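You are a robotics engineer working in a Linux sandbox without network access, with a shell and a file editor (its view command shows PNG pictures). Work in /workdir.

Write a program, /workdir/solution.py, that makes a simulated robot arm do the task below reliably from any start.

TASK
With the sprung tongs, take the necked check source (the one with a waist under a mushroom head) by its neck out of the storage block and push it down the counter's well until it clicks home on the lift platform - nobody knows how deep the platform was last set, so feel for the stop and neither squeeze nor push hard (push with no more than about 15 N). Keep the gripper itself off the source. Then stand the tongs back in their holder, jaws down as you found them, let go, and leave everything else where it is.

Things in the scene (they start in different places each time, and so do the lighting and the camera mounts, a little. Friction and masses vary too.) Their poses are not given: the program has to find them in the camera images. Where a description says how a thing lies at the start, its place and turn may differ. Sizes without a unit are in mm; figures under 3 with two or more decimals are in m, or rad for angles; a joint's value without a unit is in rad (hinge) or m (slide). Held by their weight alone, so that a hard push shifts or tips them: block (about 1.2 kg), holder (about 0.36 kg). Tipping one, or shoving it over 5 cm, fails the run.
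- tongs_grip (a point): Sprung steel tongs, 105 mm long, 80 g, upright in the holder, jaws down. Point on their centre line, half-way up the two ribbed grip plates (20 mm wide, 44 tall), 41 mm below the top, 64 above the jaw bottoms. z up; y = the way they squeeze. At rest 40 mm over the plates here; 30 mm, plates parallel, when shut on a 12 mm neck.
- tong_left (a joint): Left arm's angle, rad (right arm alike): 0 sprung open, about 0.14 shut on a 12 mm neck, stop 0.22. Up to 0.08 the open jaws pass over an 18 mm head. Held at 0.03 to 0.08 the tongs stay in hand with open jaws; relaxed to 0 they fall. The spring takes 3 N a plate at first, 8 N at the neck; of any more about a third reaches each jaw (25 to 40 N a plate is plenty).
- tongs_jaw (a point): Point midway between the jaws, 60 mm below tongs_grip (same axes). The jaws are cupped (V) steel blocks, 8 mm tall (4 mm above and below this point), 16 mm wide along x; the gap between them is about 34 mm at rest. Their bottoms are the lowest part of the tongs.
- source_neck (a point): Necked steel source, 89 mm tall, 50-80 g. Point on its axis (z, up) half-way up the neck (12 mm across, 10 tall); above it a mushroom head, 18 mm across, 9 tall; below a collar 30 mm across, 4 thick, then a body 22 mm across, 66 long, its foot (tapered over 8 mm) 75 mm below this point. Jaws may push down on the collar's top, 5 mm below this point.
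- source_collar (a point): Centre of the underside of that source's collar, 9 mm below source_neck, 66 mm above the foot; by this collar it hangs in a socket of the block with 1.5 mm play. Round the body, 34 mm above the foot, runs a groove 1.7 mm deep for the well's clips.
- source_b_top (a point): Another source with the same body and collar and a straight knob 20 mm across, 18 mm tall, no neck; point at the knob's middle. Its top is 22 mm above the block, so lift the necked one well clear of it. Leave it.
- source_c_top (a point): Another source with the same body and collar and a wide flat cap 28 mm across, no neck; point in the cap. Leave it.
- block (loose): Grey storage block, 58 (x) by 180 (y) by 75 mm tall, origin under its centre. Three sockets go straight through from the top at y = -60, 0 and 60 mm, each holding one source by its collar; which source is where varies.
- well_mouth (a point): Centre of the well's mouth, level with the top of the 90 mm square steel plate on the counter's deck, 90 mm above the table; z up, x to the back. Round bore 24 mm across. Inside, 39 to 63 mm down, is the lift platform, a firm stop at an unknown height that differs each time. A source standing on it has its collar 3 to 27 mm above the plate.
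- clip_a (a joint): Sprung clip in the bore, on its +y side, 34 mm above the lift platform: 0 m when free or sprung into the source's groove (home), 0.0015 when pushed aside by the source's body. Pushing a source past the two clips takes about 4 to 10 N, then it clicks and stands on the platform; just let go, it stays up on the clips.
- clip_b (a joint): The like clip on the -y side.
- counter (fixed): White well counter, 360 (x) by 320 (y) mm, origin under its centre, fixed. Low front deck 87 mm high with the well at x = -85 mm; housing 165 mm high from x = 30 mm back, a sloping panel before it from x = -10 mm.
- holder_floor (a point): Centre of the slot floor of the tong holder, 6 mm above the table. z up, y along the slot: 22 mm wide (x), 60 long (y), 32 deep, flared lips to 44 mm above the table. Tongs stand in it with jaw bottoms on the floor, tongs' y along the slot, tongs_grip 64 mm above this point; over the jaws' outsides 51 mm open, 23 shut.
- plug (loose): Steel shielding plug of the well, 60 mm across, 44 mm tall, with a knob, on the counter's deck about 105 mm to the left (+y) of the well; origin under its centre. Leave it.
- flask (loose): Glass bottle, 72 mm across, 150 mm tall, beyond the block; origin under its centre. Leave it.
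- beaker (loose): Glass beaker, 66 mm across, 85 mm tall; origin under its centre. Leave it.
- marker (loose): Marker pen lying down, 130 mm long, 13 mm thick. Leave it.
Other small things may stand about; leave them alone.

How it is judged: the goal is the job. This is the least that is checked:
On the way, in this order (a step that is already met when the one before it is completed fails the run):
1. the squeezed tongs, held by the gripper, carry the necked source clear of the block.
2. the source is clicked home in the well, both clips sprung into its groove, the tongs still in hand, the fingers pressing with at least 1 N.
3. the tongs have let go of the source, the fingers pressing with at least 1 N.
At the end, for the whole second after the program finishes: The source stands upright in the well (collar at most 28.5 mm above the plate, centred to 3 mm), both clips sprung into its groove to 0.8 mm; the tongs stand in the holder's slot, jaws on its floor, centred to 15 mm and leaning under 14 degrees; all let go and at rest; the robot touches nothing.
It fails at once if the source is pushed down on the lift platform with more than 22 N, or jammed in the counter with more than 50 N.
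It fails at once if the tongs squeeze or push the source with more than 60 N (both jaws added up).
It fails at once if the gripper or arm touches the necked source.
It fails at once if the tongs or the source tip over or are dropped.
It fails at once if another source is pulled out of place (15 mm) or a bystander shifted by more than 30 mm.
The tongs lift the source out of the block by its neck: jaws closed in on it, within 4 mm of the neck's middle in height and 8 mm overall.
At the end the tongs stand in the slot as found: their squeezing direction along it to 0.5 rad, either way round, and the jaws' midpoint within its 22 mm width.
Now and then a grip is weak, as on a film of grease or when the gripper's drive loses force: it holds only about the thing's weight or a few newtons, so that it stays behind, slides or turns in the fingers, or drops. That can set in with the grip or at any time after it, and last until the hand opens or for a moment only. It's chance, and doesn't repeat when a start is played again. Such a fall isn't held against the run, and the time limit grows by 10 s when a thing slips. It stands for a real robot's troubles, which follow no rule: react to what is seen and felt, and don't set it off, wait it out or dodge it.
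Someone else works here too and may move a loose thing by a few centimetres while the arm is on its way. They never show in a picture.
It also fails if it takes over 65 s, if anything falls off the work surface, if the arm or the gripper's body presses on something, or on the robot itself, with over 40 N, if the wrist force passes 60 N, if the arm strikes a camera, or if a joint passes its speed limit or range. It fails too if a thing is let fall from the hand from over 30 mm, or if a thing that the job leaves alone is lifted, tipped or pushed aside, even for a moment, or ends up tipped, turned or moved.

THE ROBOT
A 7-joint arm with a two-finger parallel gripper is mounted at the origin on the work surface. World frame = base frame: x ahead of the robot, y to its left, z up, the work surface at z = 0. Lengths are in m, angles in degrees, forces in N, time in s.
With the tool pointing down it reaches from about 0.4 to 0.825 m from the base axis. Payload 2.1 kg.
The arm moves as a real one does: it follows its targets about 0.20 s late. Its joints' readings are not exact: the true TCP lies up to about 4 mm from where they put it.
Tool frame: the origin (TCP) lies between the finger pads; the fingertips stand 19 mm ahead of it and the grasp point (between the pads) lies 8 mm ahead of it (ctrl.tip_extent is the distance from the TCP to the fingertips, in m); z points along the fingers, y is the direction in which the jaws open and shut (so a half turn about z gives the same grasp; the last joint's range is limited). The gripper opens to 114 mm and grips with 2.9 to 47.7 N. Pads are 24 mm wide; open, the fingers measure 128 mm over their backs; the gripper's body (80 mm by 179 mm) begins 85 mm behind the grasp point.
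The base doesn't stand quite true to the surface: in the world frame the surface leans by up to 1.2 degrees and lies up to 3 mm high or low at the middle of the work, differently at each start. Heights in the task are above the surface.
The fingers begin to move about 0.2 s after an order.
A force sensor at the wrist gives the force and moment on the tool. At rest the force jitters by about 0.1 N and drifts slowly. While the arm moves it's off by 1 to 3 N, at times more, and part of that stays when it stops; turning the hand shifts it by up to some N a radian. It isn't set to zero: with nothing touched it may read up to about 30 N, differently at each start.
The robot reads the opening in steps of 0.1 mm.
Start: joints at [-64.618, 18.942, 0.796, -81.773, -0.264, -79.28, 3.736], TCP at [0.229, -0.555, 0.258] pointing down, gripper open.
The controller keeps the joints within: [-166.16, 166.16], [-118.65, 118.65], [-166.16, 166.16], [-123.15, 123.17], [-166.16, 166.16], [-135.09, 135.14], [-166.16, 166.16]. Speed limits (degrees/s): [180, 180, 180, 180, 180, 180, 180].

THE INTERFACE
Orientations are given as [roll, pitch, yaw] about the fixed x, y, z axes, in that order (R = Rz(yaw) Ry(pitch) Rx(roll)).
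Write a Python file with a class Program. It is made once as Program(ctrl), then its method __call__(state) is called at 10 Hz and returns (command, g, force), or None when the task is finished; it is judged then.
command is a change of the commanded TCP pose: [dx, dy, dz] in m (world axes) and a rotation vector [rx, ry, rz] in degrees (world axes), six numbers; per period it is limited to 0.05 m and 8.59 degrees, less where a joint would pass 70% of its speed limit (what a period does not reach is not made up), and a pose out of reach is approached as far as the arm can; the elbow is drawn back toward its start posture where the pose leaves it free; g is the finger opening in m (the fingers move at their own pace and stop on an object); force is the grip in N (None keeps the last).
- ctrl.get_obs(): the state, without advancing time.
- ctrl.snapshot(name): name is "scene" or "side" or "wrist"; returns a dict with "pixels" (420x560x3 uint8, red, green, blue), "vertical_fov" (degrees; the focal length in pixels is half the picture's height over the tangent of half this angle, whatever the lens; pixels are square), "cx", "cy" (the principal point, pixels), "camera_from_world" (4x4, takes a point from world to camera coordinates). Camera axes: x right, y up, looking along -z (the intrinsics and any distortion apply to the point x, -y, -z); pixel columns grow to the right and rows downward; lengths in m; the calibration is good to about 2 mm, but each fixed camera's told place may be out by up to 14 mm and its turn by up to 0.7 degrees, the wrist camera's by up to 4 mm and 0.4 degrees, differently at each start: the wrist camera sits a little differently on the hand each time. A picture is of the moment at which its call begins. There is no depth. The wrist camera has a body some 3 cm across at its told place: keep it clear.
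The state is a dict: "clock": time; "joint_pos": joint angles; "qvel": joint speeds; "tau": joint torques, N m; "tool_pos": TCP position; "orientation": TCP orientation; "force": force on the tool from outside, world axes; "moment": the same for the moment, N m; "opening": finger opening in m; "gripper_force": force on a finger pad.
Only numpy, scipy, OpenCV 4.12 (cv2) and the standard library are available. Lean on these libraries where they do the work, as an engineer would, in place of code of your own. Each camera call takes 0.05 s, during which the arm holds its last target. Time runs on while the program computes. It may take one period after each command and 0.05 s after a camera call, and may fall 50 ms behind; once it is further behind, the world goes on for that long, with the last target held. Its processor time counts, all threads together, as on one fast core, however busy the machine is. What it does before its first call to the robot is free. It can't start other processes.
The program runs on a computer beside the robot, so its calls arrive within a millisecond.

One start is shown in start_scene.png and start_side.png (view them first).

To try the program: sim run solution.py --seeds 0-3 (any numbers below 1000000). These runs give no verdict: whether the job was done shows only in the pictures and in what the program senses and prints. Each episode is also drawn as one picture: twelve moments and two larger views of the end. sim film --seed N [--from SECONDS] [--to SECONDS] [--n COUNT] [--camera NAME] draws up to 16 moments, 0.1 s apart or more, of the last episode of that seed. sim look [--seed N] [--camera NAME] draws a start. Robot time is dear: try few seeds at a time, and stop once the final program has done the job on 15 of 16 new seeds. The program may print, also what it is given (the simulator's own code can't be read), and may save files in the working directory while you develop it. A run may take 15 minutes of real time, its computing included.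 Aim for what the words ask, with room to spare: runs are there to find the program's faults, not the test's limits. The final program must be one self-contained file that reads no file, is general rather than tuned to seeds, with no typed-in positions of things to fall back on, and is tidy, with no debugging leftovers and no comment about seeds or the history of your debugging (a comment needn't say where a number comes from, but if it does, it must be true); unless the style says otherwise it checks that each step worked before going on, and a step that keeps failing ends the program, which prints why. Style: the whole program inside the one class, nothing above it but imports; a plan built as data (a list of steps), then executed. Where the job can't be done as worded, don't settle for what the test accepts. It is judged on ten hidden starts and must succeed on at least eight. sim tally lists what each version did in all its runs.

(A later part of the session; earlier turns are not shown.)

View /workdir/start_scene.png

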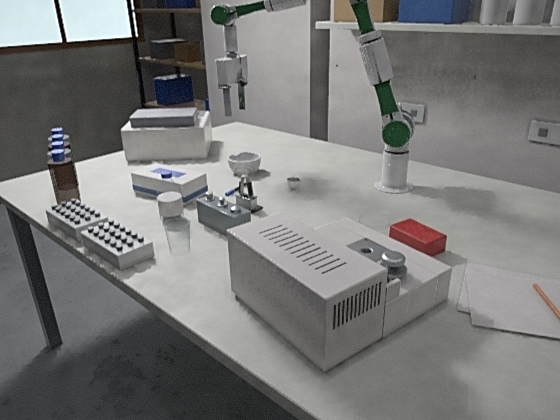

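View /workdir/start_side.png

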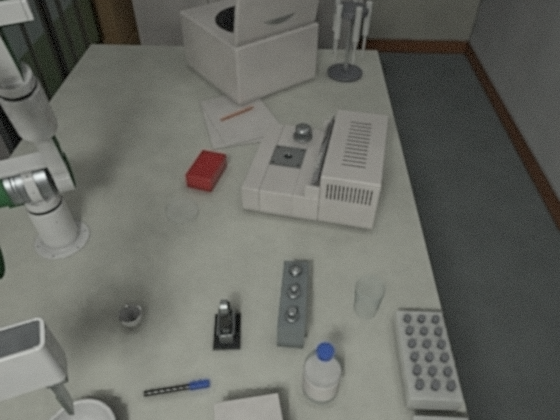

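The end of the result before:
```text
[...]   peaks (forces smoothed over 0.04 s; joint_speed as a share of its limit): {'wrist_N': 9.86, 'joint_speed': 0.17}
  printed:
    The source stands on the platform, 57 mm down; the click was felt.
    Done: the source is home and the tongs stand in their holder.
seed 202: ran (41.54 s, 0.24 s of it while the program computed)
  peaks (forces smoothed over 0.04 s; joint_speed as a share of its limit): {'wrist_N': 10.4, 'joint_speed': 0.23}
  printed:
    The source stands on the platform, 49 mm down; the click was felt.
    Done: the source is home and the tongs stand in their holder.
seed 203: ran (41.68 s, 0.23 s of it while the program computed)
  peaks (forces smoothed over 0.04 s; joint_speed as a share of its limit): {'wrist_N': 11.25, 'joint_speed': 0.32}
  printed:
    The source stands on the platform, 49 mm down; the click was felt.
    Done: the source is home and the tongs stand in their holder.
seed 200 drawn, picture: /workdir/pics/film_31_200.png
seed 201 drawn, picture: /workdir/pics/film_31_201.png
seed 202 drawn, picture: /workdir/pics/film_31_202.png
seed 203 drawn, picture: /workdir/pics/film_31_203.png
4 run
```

```bash
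cd /workdir; sim run solution.py --seeds 204-209
```

```text
seed 204: ran (40.33 s, 0.23 s of it while the program computed)
  peaks (forces smoothed over 0.04 s; joint_speed as a share of its limit): {'wrist_N': 11.3, 'joint_speed': 0.4}
  printed:
    The source stands on the platform, 42 mm down; the click was felt.
    Done: the source is home and the tongs stand in their holder.
seed 205: ran (41.05 s, 0.3 s of it while the program computed)
  peaks (forces smoothed over 0.04 s; joint_speed as a share of its limit): {'wrist_N': 10.69, 'joint_speed': 0.26}
  printed:
    The source stands on the platform, 52 mm down; the click was felt.
    Done: the source is home and the tongs stand in their holder.
seed 206: ran (40.9 s, 0.15 s of it while the program computed)
  peaks (forces smoothed over 0.04 s; joint_speed as a share of its limit): {'wrist_N': 9.88, 'joint_speed': 0.34}
  printed:
    The source stands on the platform, 62 mm down; the click was felt.
    Done: the source is home and the tongs stand in their holder.
seed 207: ran (43.42 s, 0.22 s of it while the program computed)
  peaks (forces smoothed over 0.04 s; joint_speed as a share of its limit): {'wrist_N': 11.03, 'joint_speed': 0.31}
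  printed:
    The source stands on the platform, 60 mm down; the click was felt.
    Done: the source is home and the tongs stand in their holder.
seed 208: ran (42.44 s, 0.34 s of it while the program computed)
  peaks (forces smoothed over 0.04 s; joint_speed as a share of its limit): {'wrist_N': 11.07, 'joint_speed': 0.48}
  printed:
    The source stands on the platform, 64 mm down; the click was felt.
    Done: the source is home and the tongs stand in their holder.
seed 209: ran (40.82 s, 0.12 s of it while the program computed)
  peaks (forces smoothed over 0.04 s; joint_speed as a share of its limit): {'wrist_N': 10.79, 'joint_speed': 0.47}
  printed:
    The source stands on the platform, 45 mm down; the click was felt.
    Done: the source is home and the tongs stand in their holder.
seed 204 drawn, picture: /workdir/pics/film_37_204.png
seed 205 drawn, picture: /workdir/pics/film_37_205.png
seed 206 drawn, picture: /workdir/pics/film_37_206.png
seed 207 drawn, picture: /workdir/pics/film_37_207.png
seed 208 drawn, picture: /workdir/pics/film_37_208.png
seed 209 drawn, picture: /workdir/pics/film_37_209.png
6 run
```

```bash
cd /workdir; sim run solution.py --seeds 210-215; python3 -c "
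import cv2,glob,numpy as np
for k,r in enumerate((range(200,208),range(208,216))):
  im=[cv2.imread(glob.glob(f'pics/film_*_{s}.png')[0])[675:] for s in r]
  cv2.imwrite(f'e{k}.png',np.vstack([np.hstack(im[i:i+2]) for i in range(0,8,2)]))"
```

View /workdir/e0.png

View /workdir/e1.png

```text
seed 210: ran (40.48 s, 0.28 s of it while the program computed)
  peaks (forces smoothed over 0.04 s; joint_speed as a share of its limit): {'wrist_N': 11.52, 'joint_speed': 0.31}
  printed:
    The source stands on the platform, 40 mm down; the click was felt.
    Done: the source is home and the tongs stand in their holder.
seed 211: ran (40.27 s, 0.37 s of it while the program computed)
  peaks (forces smoothed over 0.04 s; joint_speed as a share of its limit): {'wrist_N': 11.35, 'joint_speed': 0.21}
  printed:
    The source stands on the platform, 49 mm down; the click was felt.
    Done: the source is home and the tongs stand in their holder.
seed 212: ran (39.33 s, 0.38 s of it while the program computed)
  peaks (forces smoothed over 0.04 s; joint_speed as a share of its limit): {'wrist_N': 10.89, 'joint_speed': 0.29}
  printed:
    The source stands on the platform, 44 mm down; the click was felt.
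    Done: the source is home and the tongs stand in their holder.
seed 213: ran (40.69 s, 0.29 s of it while the program computed)
  peaks (forces smoothed over 0.04 s; joint_speed as a share of its limit): {'wrist_N': 9.87, 'joint_speed': 0.26}
  printed:
    The source stands on the platform, 51 mm down; the click was felt.
    Done: the source is home and the tongs stand in their holder.
seed 214: ran (39.9 s, 0.25 s of it while the program computed)
  peaks (forces smoothed over 0.04 s; joint_speed as a share of its limit): {'wrist_N': 11.66, 'joint_speed': 0.33}
  printed:
    The source stands on the platform, 52 mm down; the click was felt.
    Done: the source is home and the tongs stand in their holder.
seed 215: ran (40.84 s, 0.19 s of it while the program computed)
  peaks (forces smoothed over 0.04 s; joint_speed as a share of its limit): {'wrist_N': 11.69, 'joint_speed': 0.18}
  printed:
    The source stands on the platform, 53 mm down; the click was felt.
    Done: the source is home and the tongs stand in their holder.
seed 210 drawn, picture: /workdir/pics/film_43_210.png
seed 211 drawn, picture: /workdir/pics/film_43_211.png
seed 212 drawn, picture: /workdir/pics/film_43_212.png
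seed 213 drawn, picture: /workdir/pics/film_43_213.png
seed 214 drawn, picture: /workdir/pics/film_43_214.png
seed 215 drawn, picture: /workdir/pics/film_43_215.png
6 run
```

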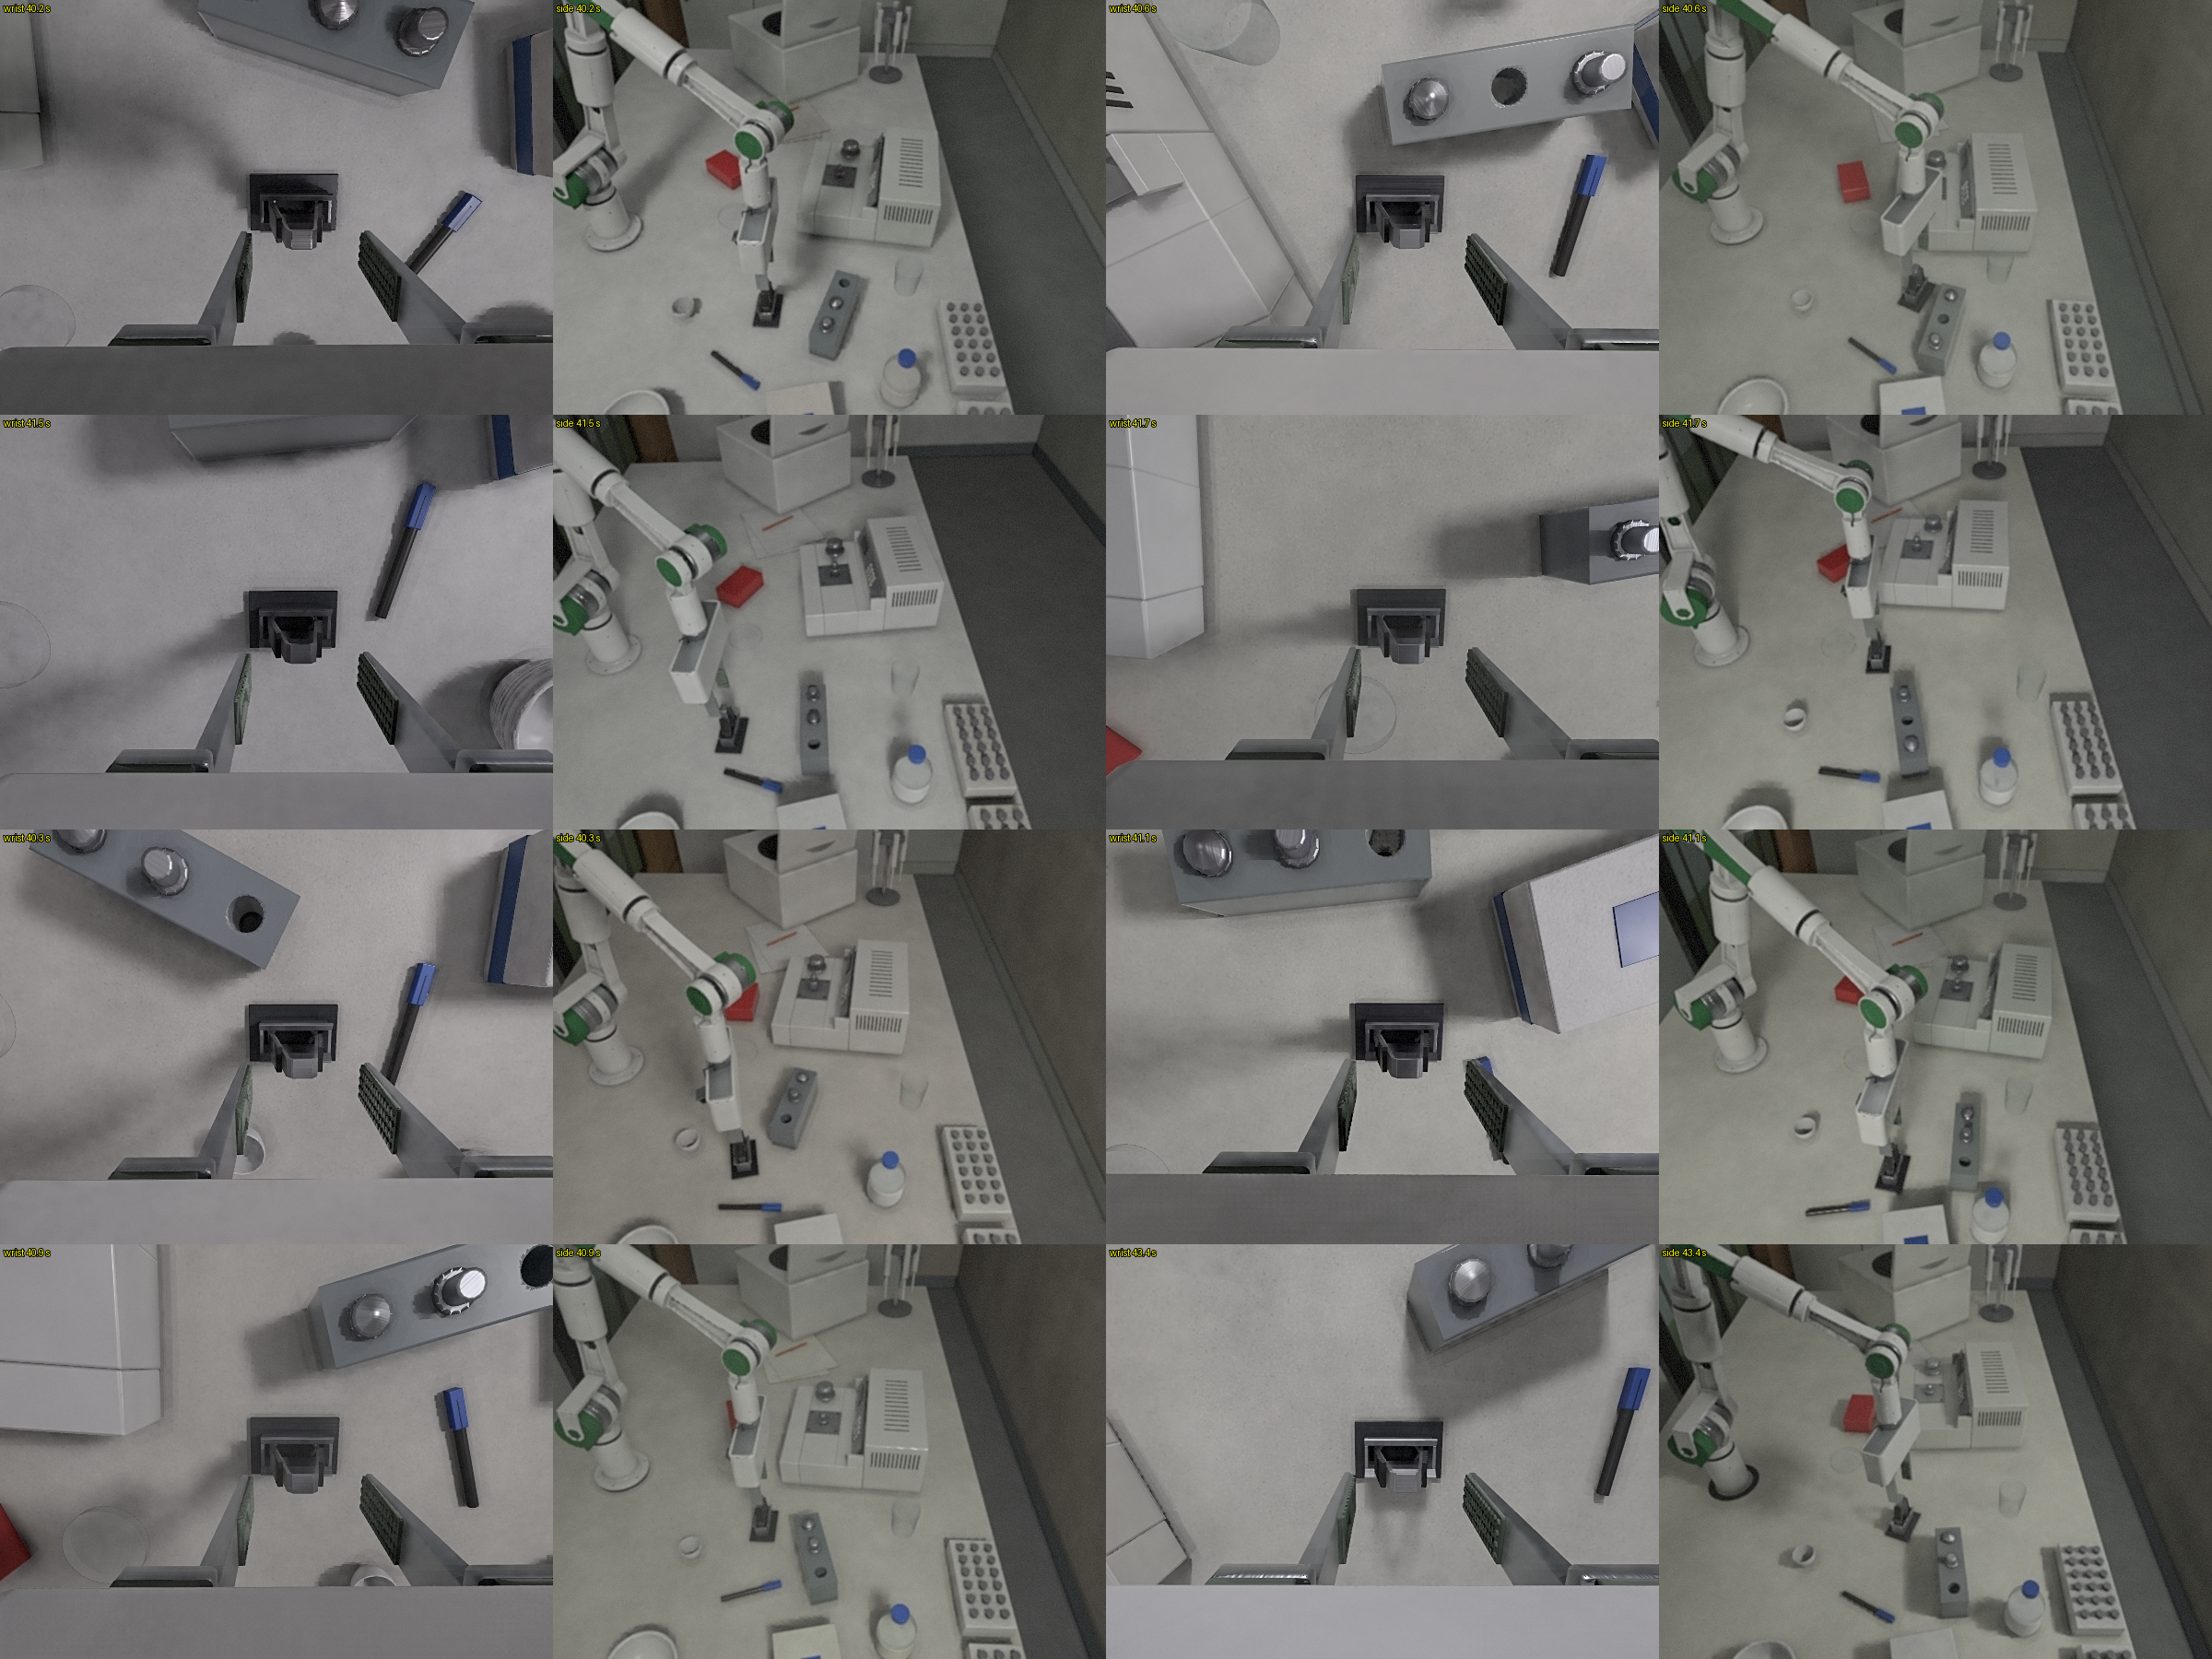

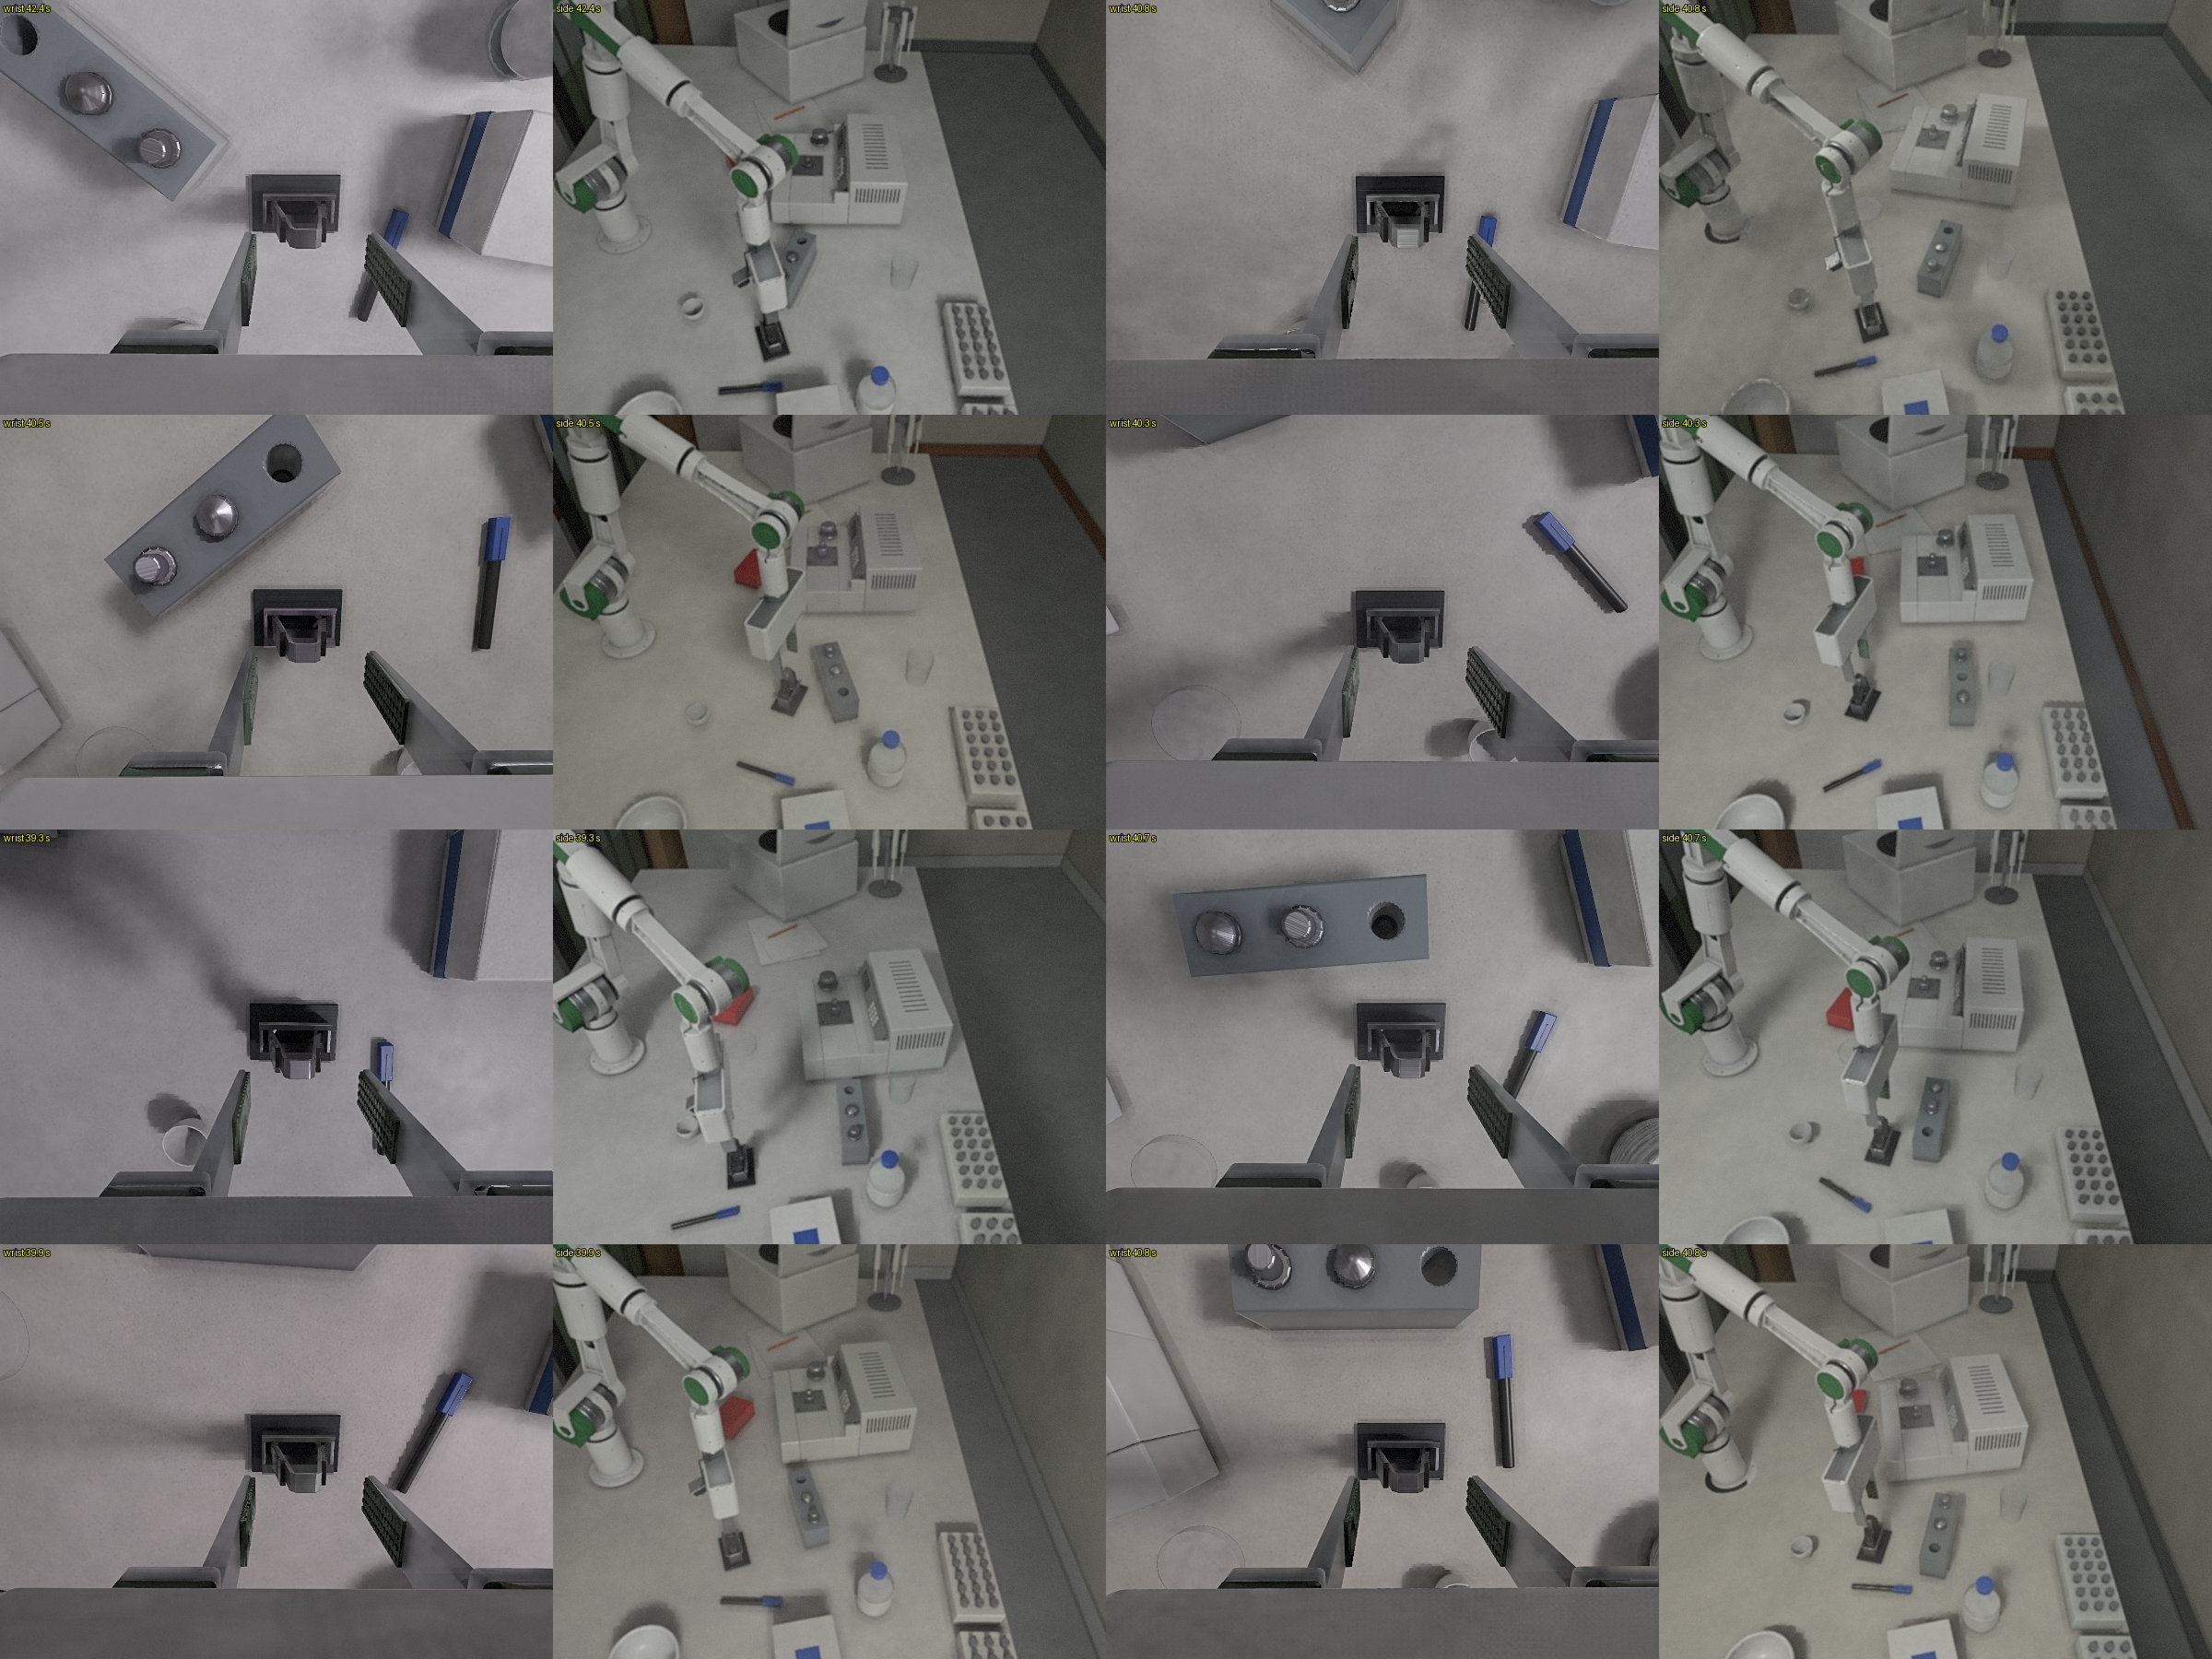

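```bash
cd /workdir; f=$(sim film --seed 201 --from 26 --to 34 --n 8 --camera wrist | grep -o '/workdir[^ ]*png'); cp $f m.png; sim tally | cut -c1-220; grep -n -i -E "seed|debug|open\(" solution.py; wc -l solution.py
```

View /workdir/m.png

```text
version 1, p0.py: 1 runs, on seeds 0; peak wrist force 0 N, highest fall 0 mm, largest shift of a thing to be left alone 0 mm
version 2, p1.py: 1 runs, on seeds 0; peak wrist force 1 N, highest fall 0 mm, largest shift of a thing to be left alone 0 mm
version 3, p2.py: 1 runs, on seeds 0; peak wrist force 13 N, highest fall 1 mm, largest shift of a thing to be left alone 0 mm
version 4, dev.py: 2 runs, on seeds 0-1; peak wrist force 5 N, highest fall 1 mm, largest shift of a thing to be left alone 0 mm
version 5, dev.py: 4 runs, on seeds 2-5; peak wrist force 12 N, highest fall 1 mm, largest shift of a thing to be left alone 2 mm
version 6, dev.py: 6 runs, on seeds 6-11; peak wrist force 12 N, highest fall 1 mm, largest shift of a thing to be left alone 0 mm
version 7, inj_0.py: 1 runs, on seeds 0; peak wrist force 10 N, highest fall 1 mm, largest shift of a thing to be left alone 0 mm
version 8, inj_1.py: 1 runs, on seeds 1; peak wrist force 3 N, highest fall 1 mm, largest shift of a thing to be left alone 0 mm
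version 9, inj_5.py: 1 runs, on seeds 5; peak wrist force 10 N, highest fall 1 mm, largest shift of a thing to be left alone 0 mm
version 10, inj_1.py: 1 runs, on seeds 1; peak wrist force 11 N, highest fall 1 mm, largest shift of a thing to be left alone 0 mm
version 11, solution.py: 8 runs, on seeds 100-107; peak wrist force 1 N, highest fall 0 mm, largest shift of a thing to be left alone 0 mm
version 12, solution.py as it stands: 16 runs, on seeds 200-215; peak wrist force 12 N, highest fall 1 mm, largest shift of a thing to be left alone 0 mm
799 solution.py
```

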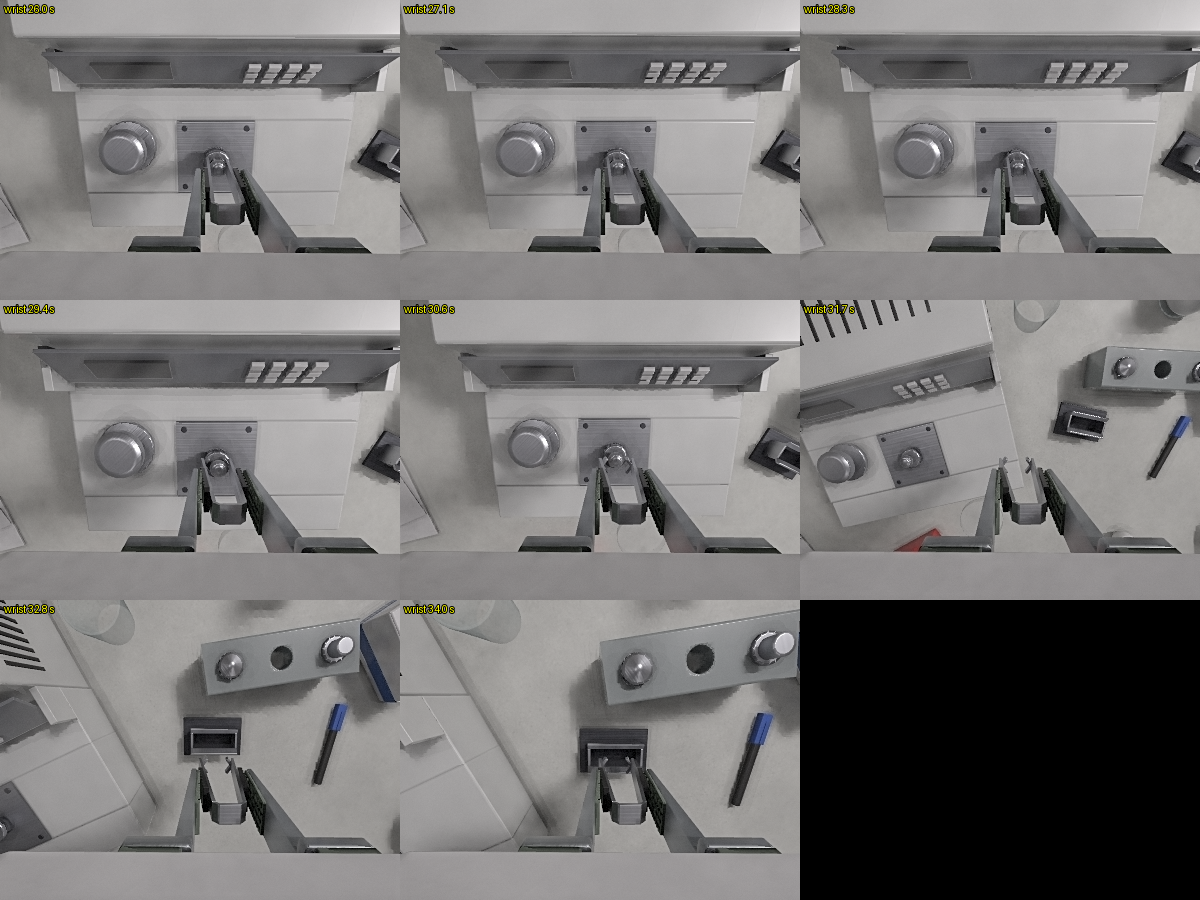

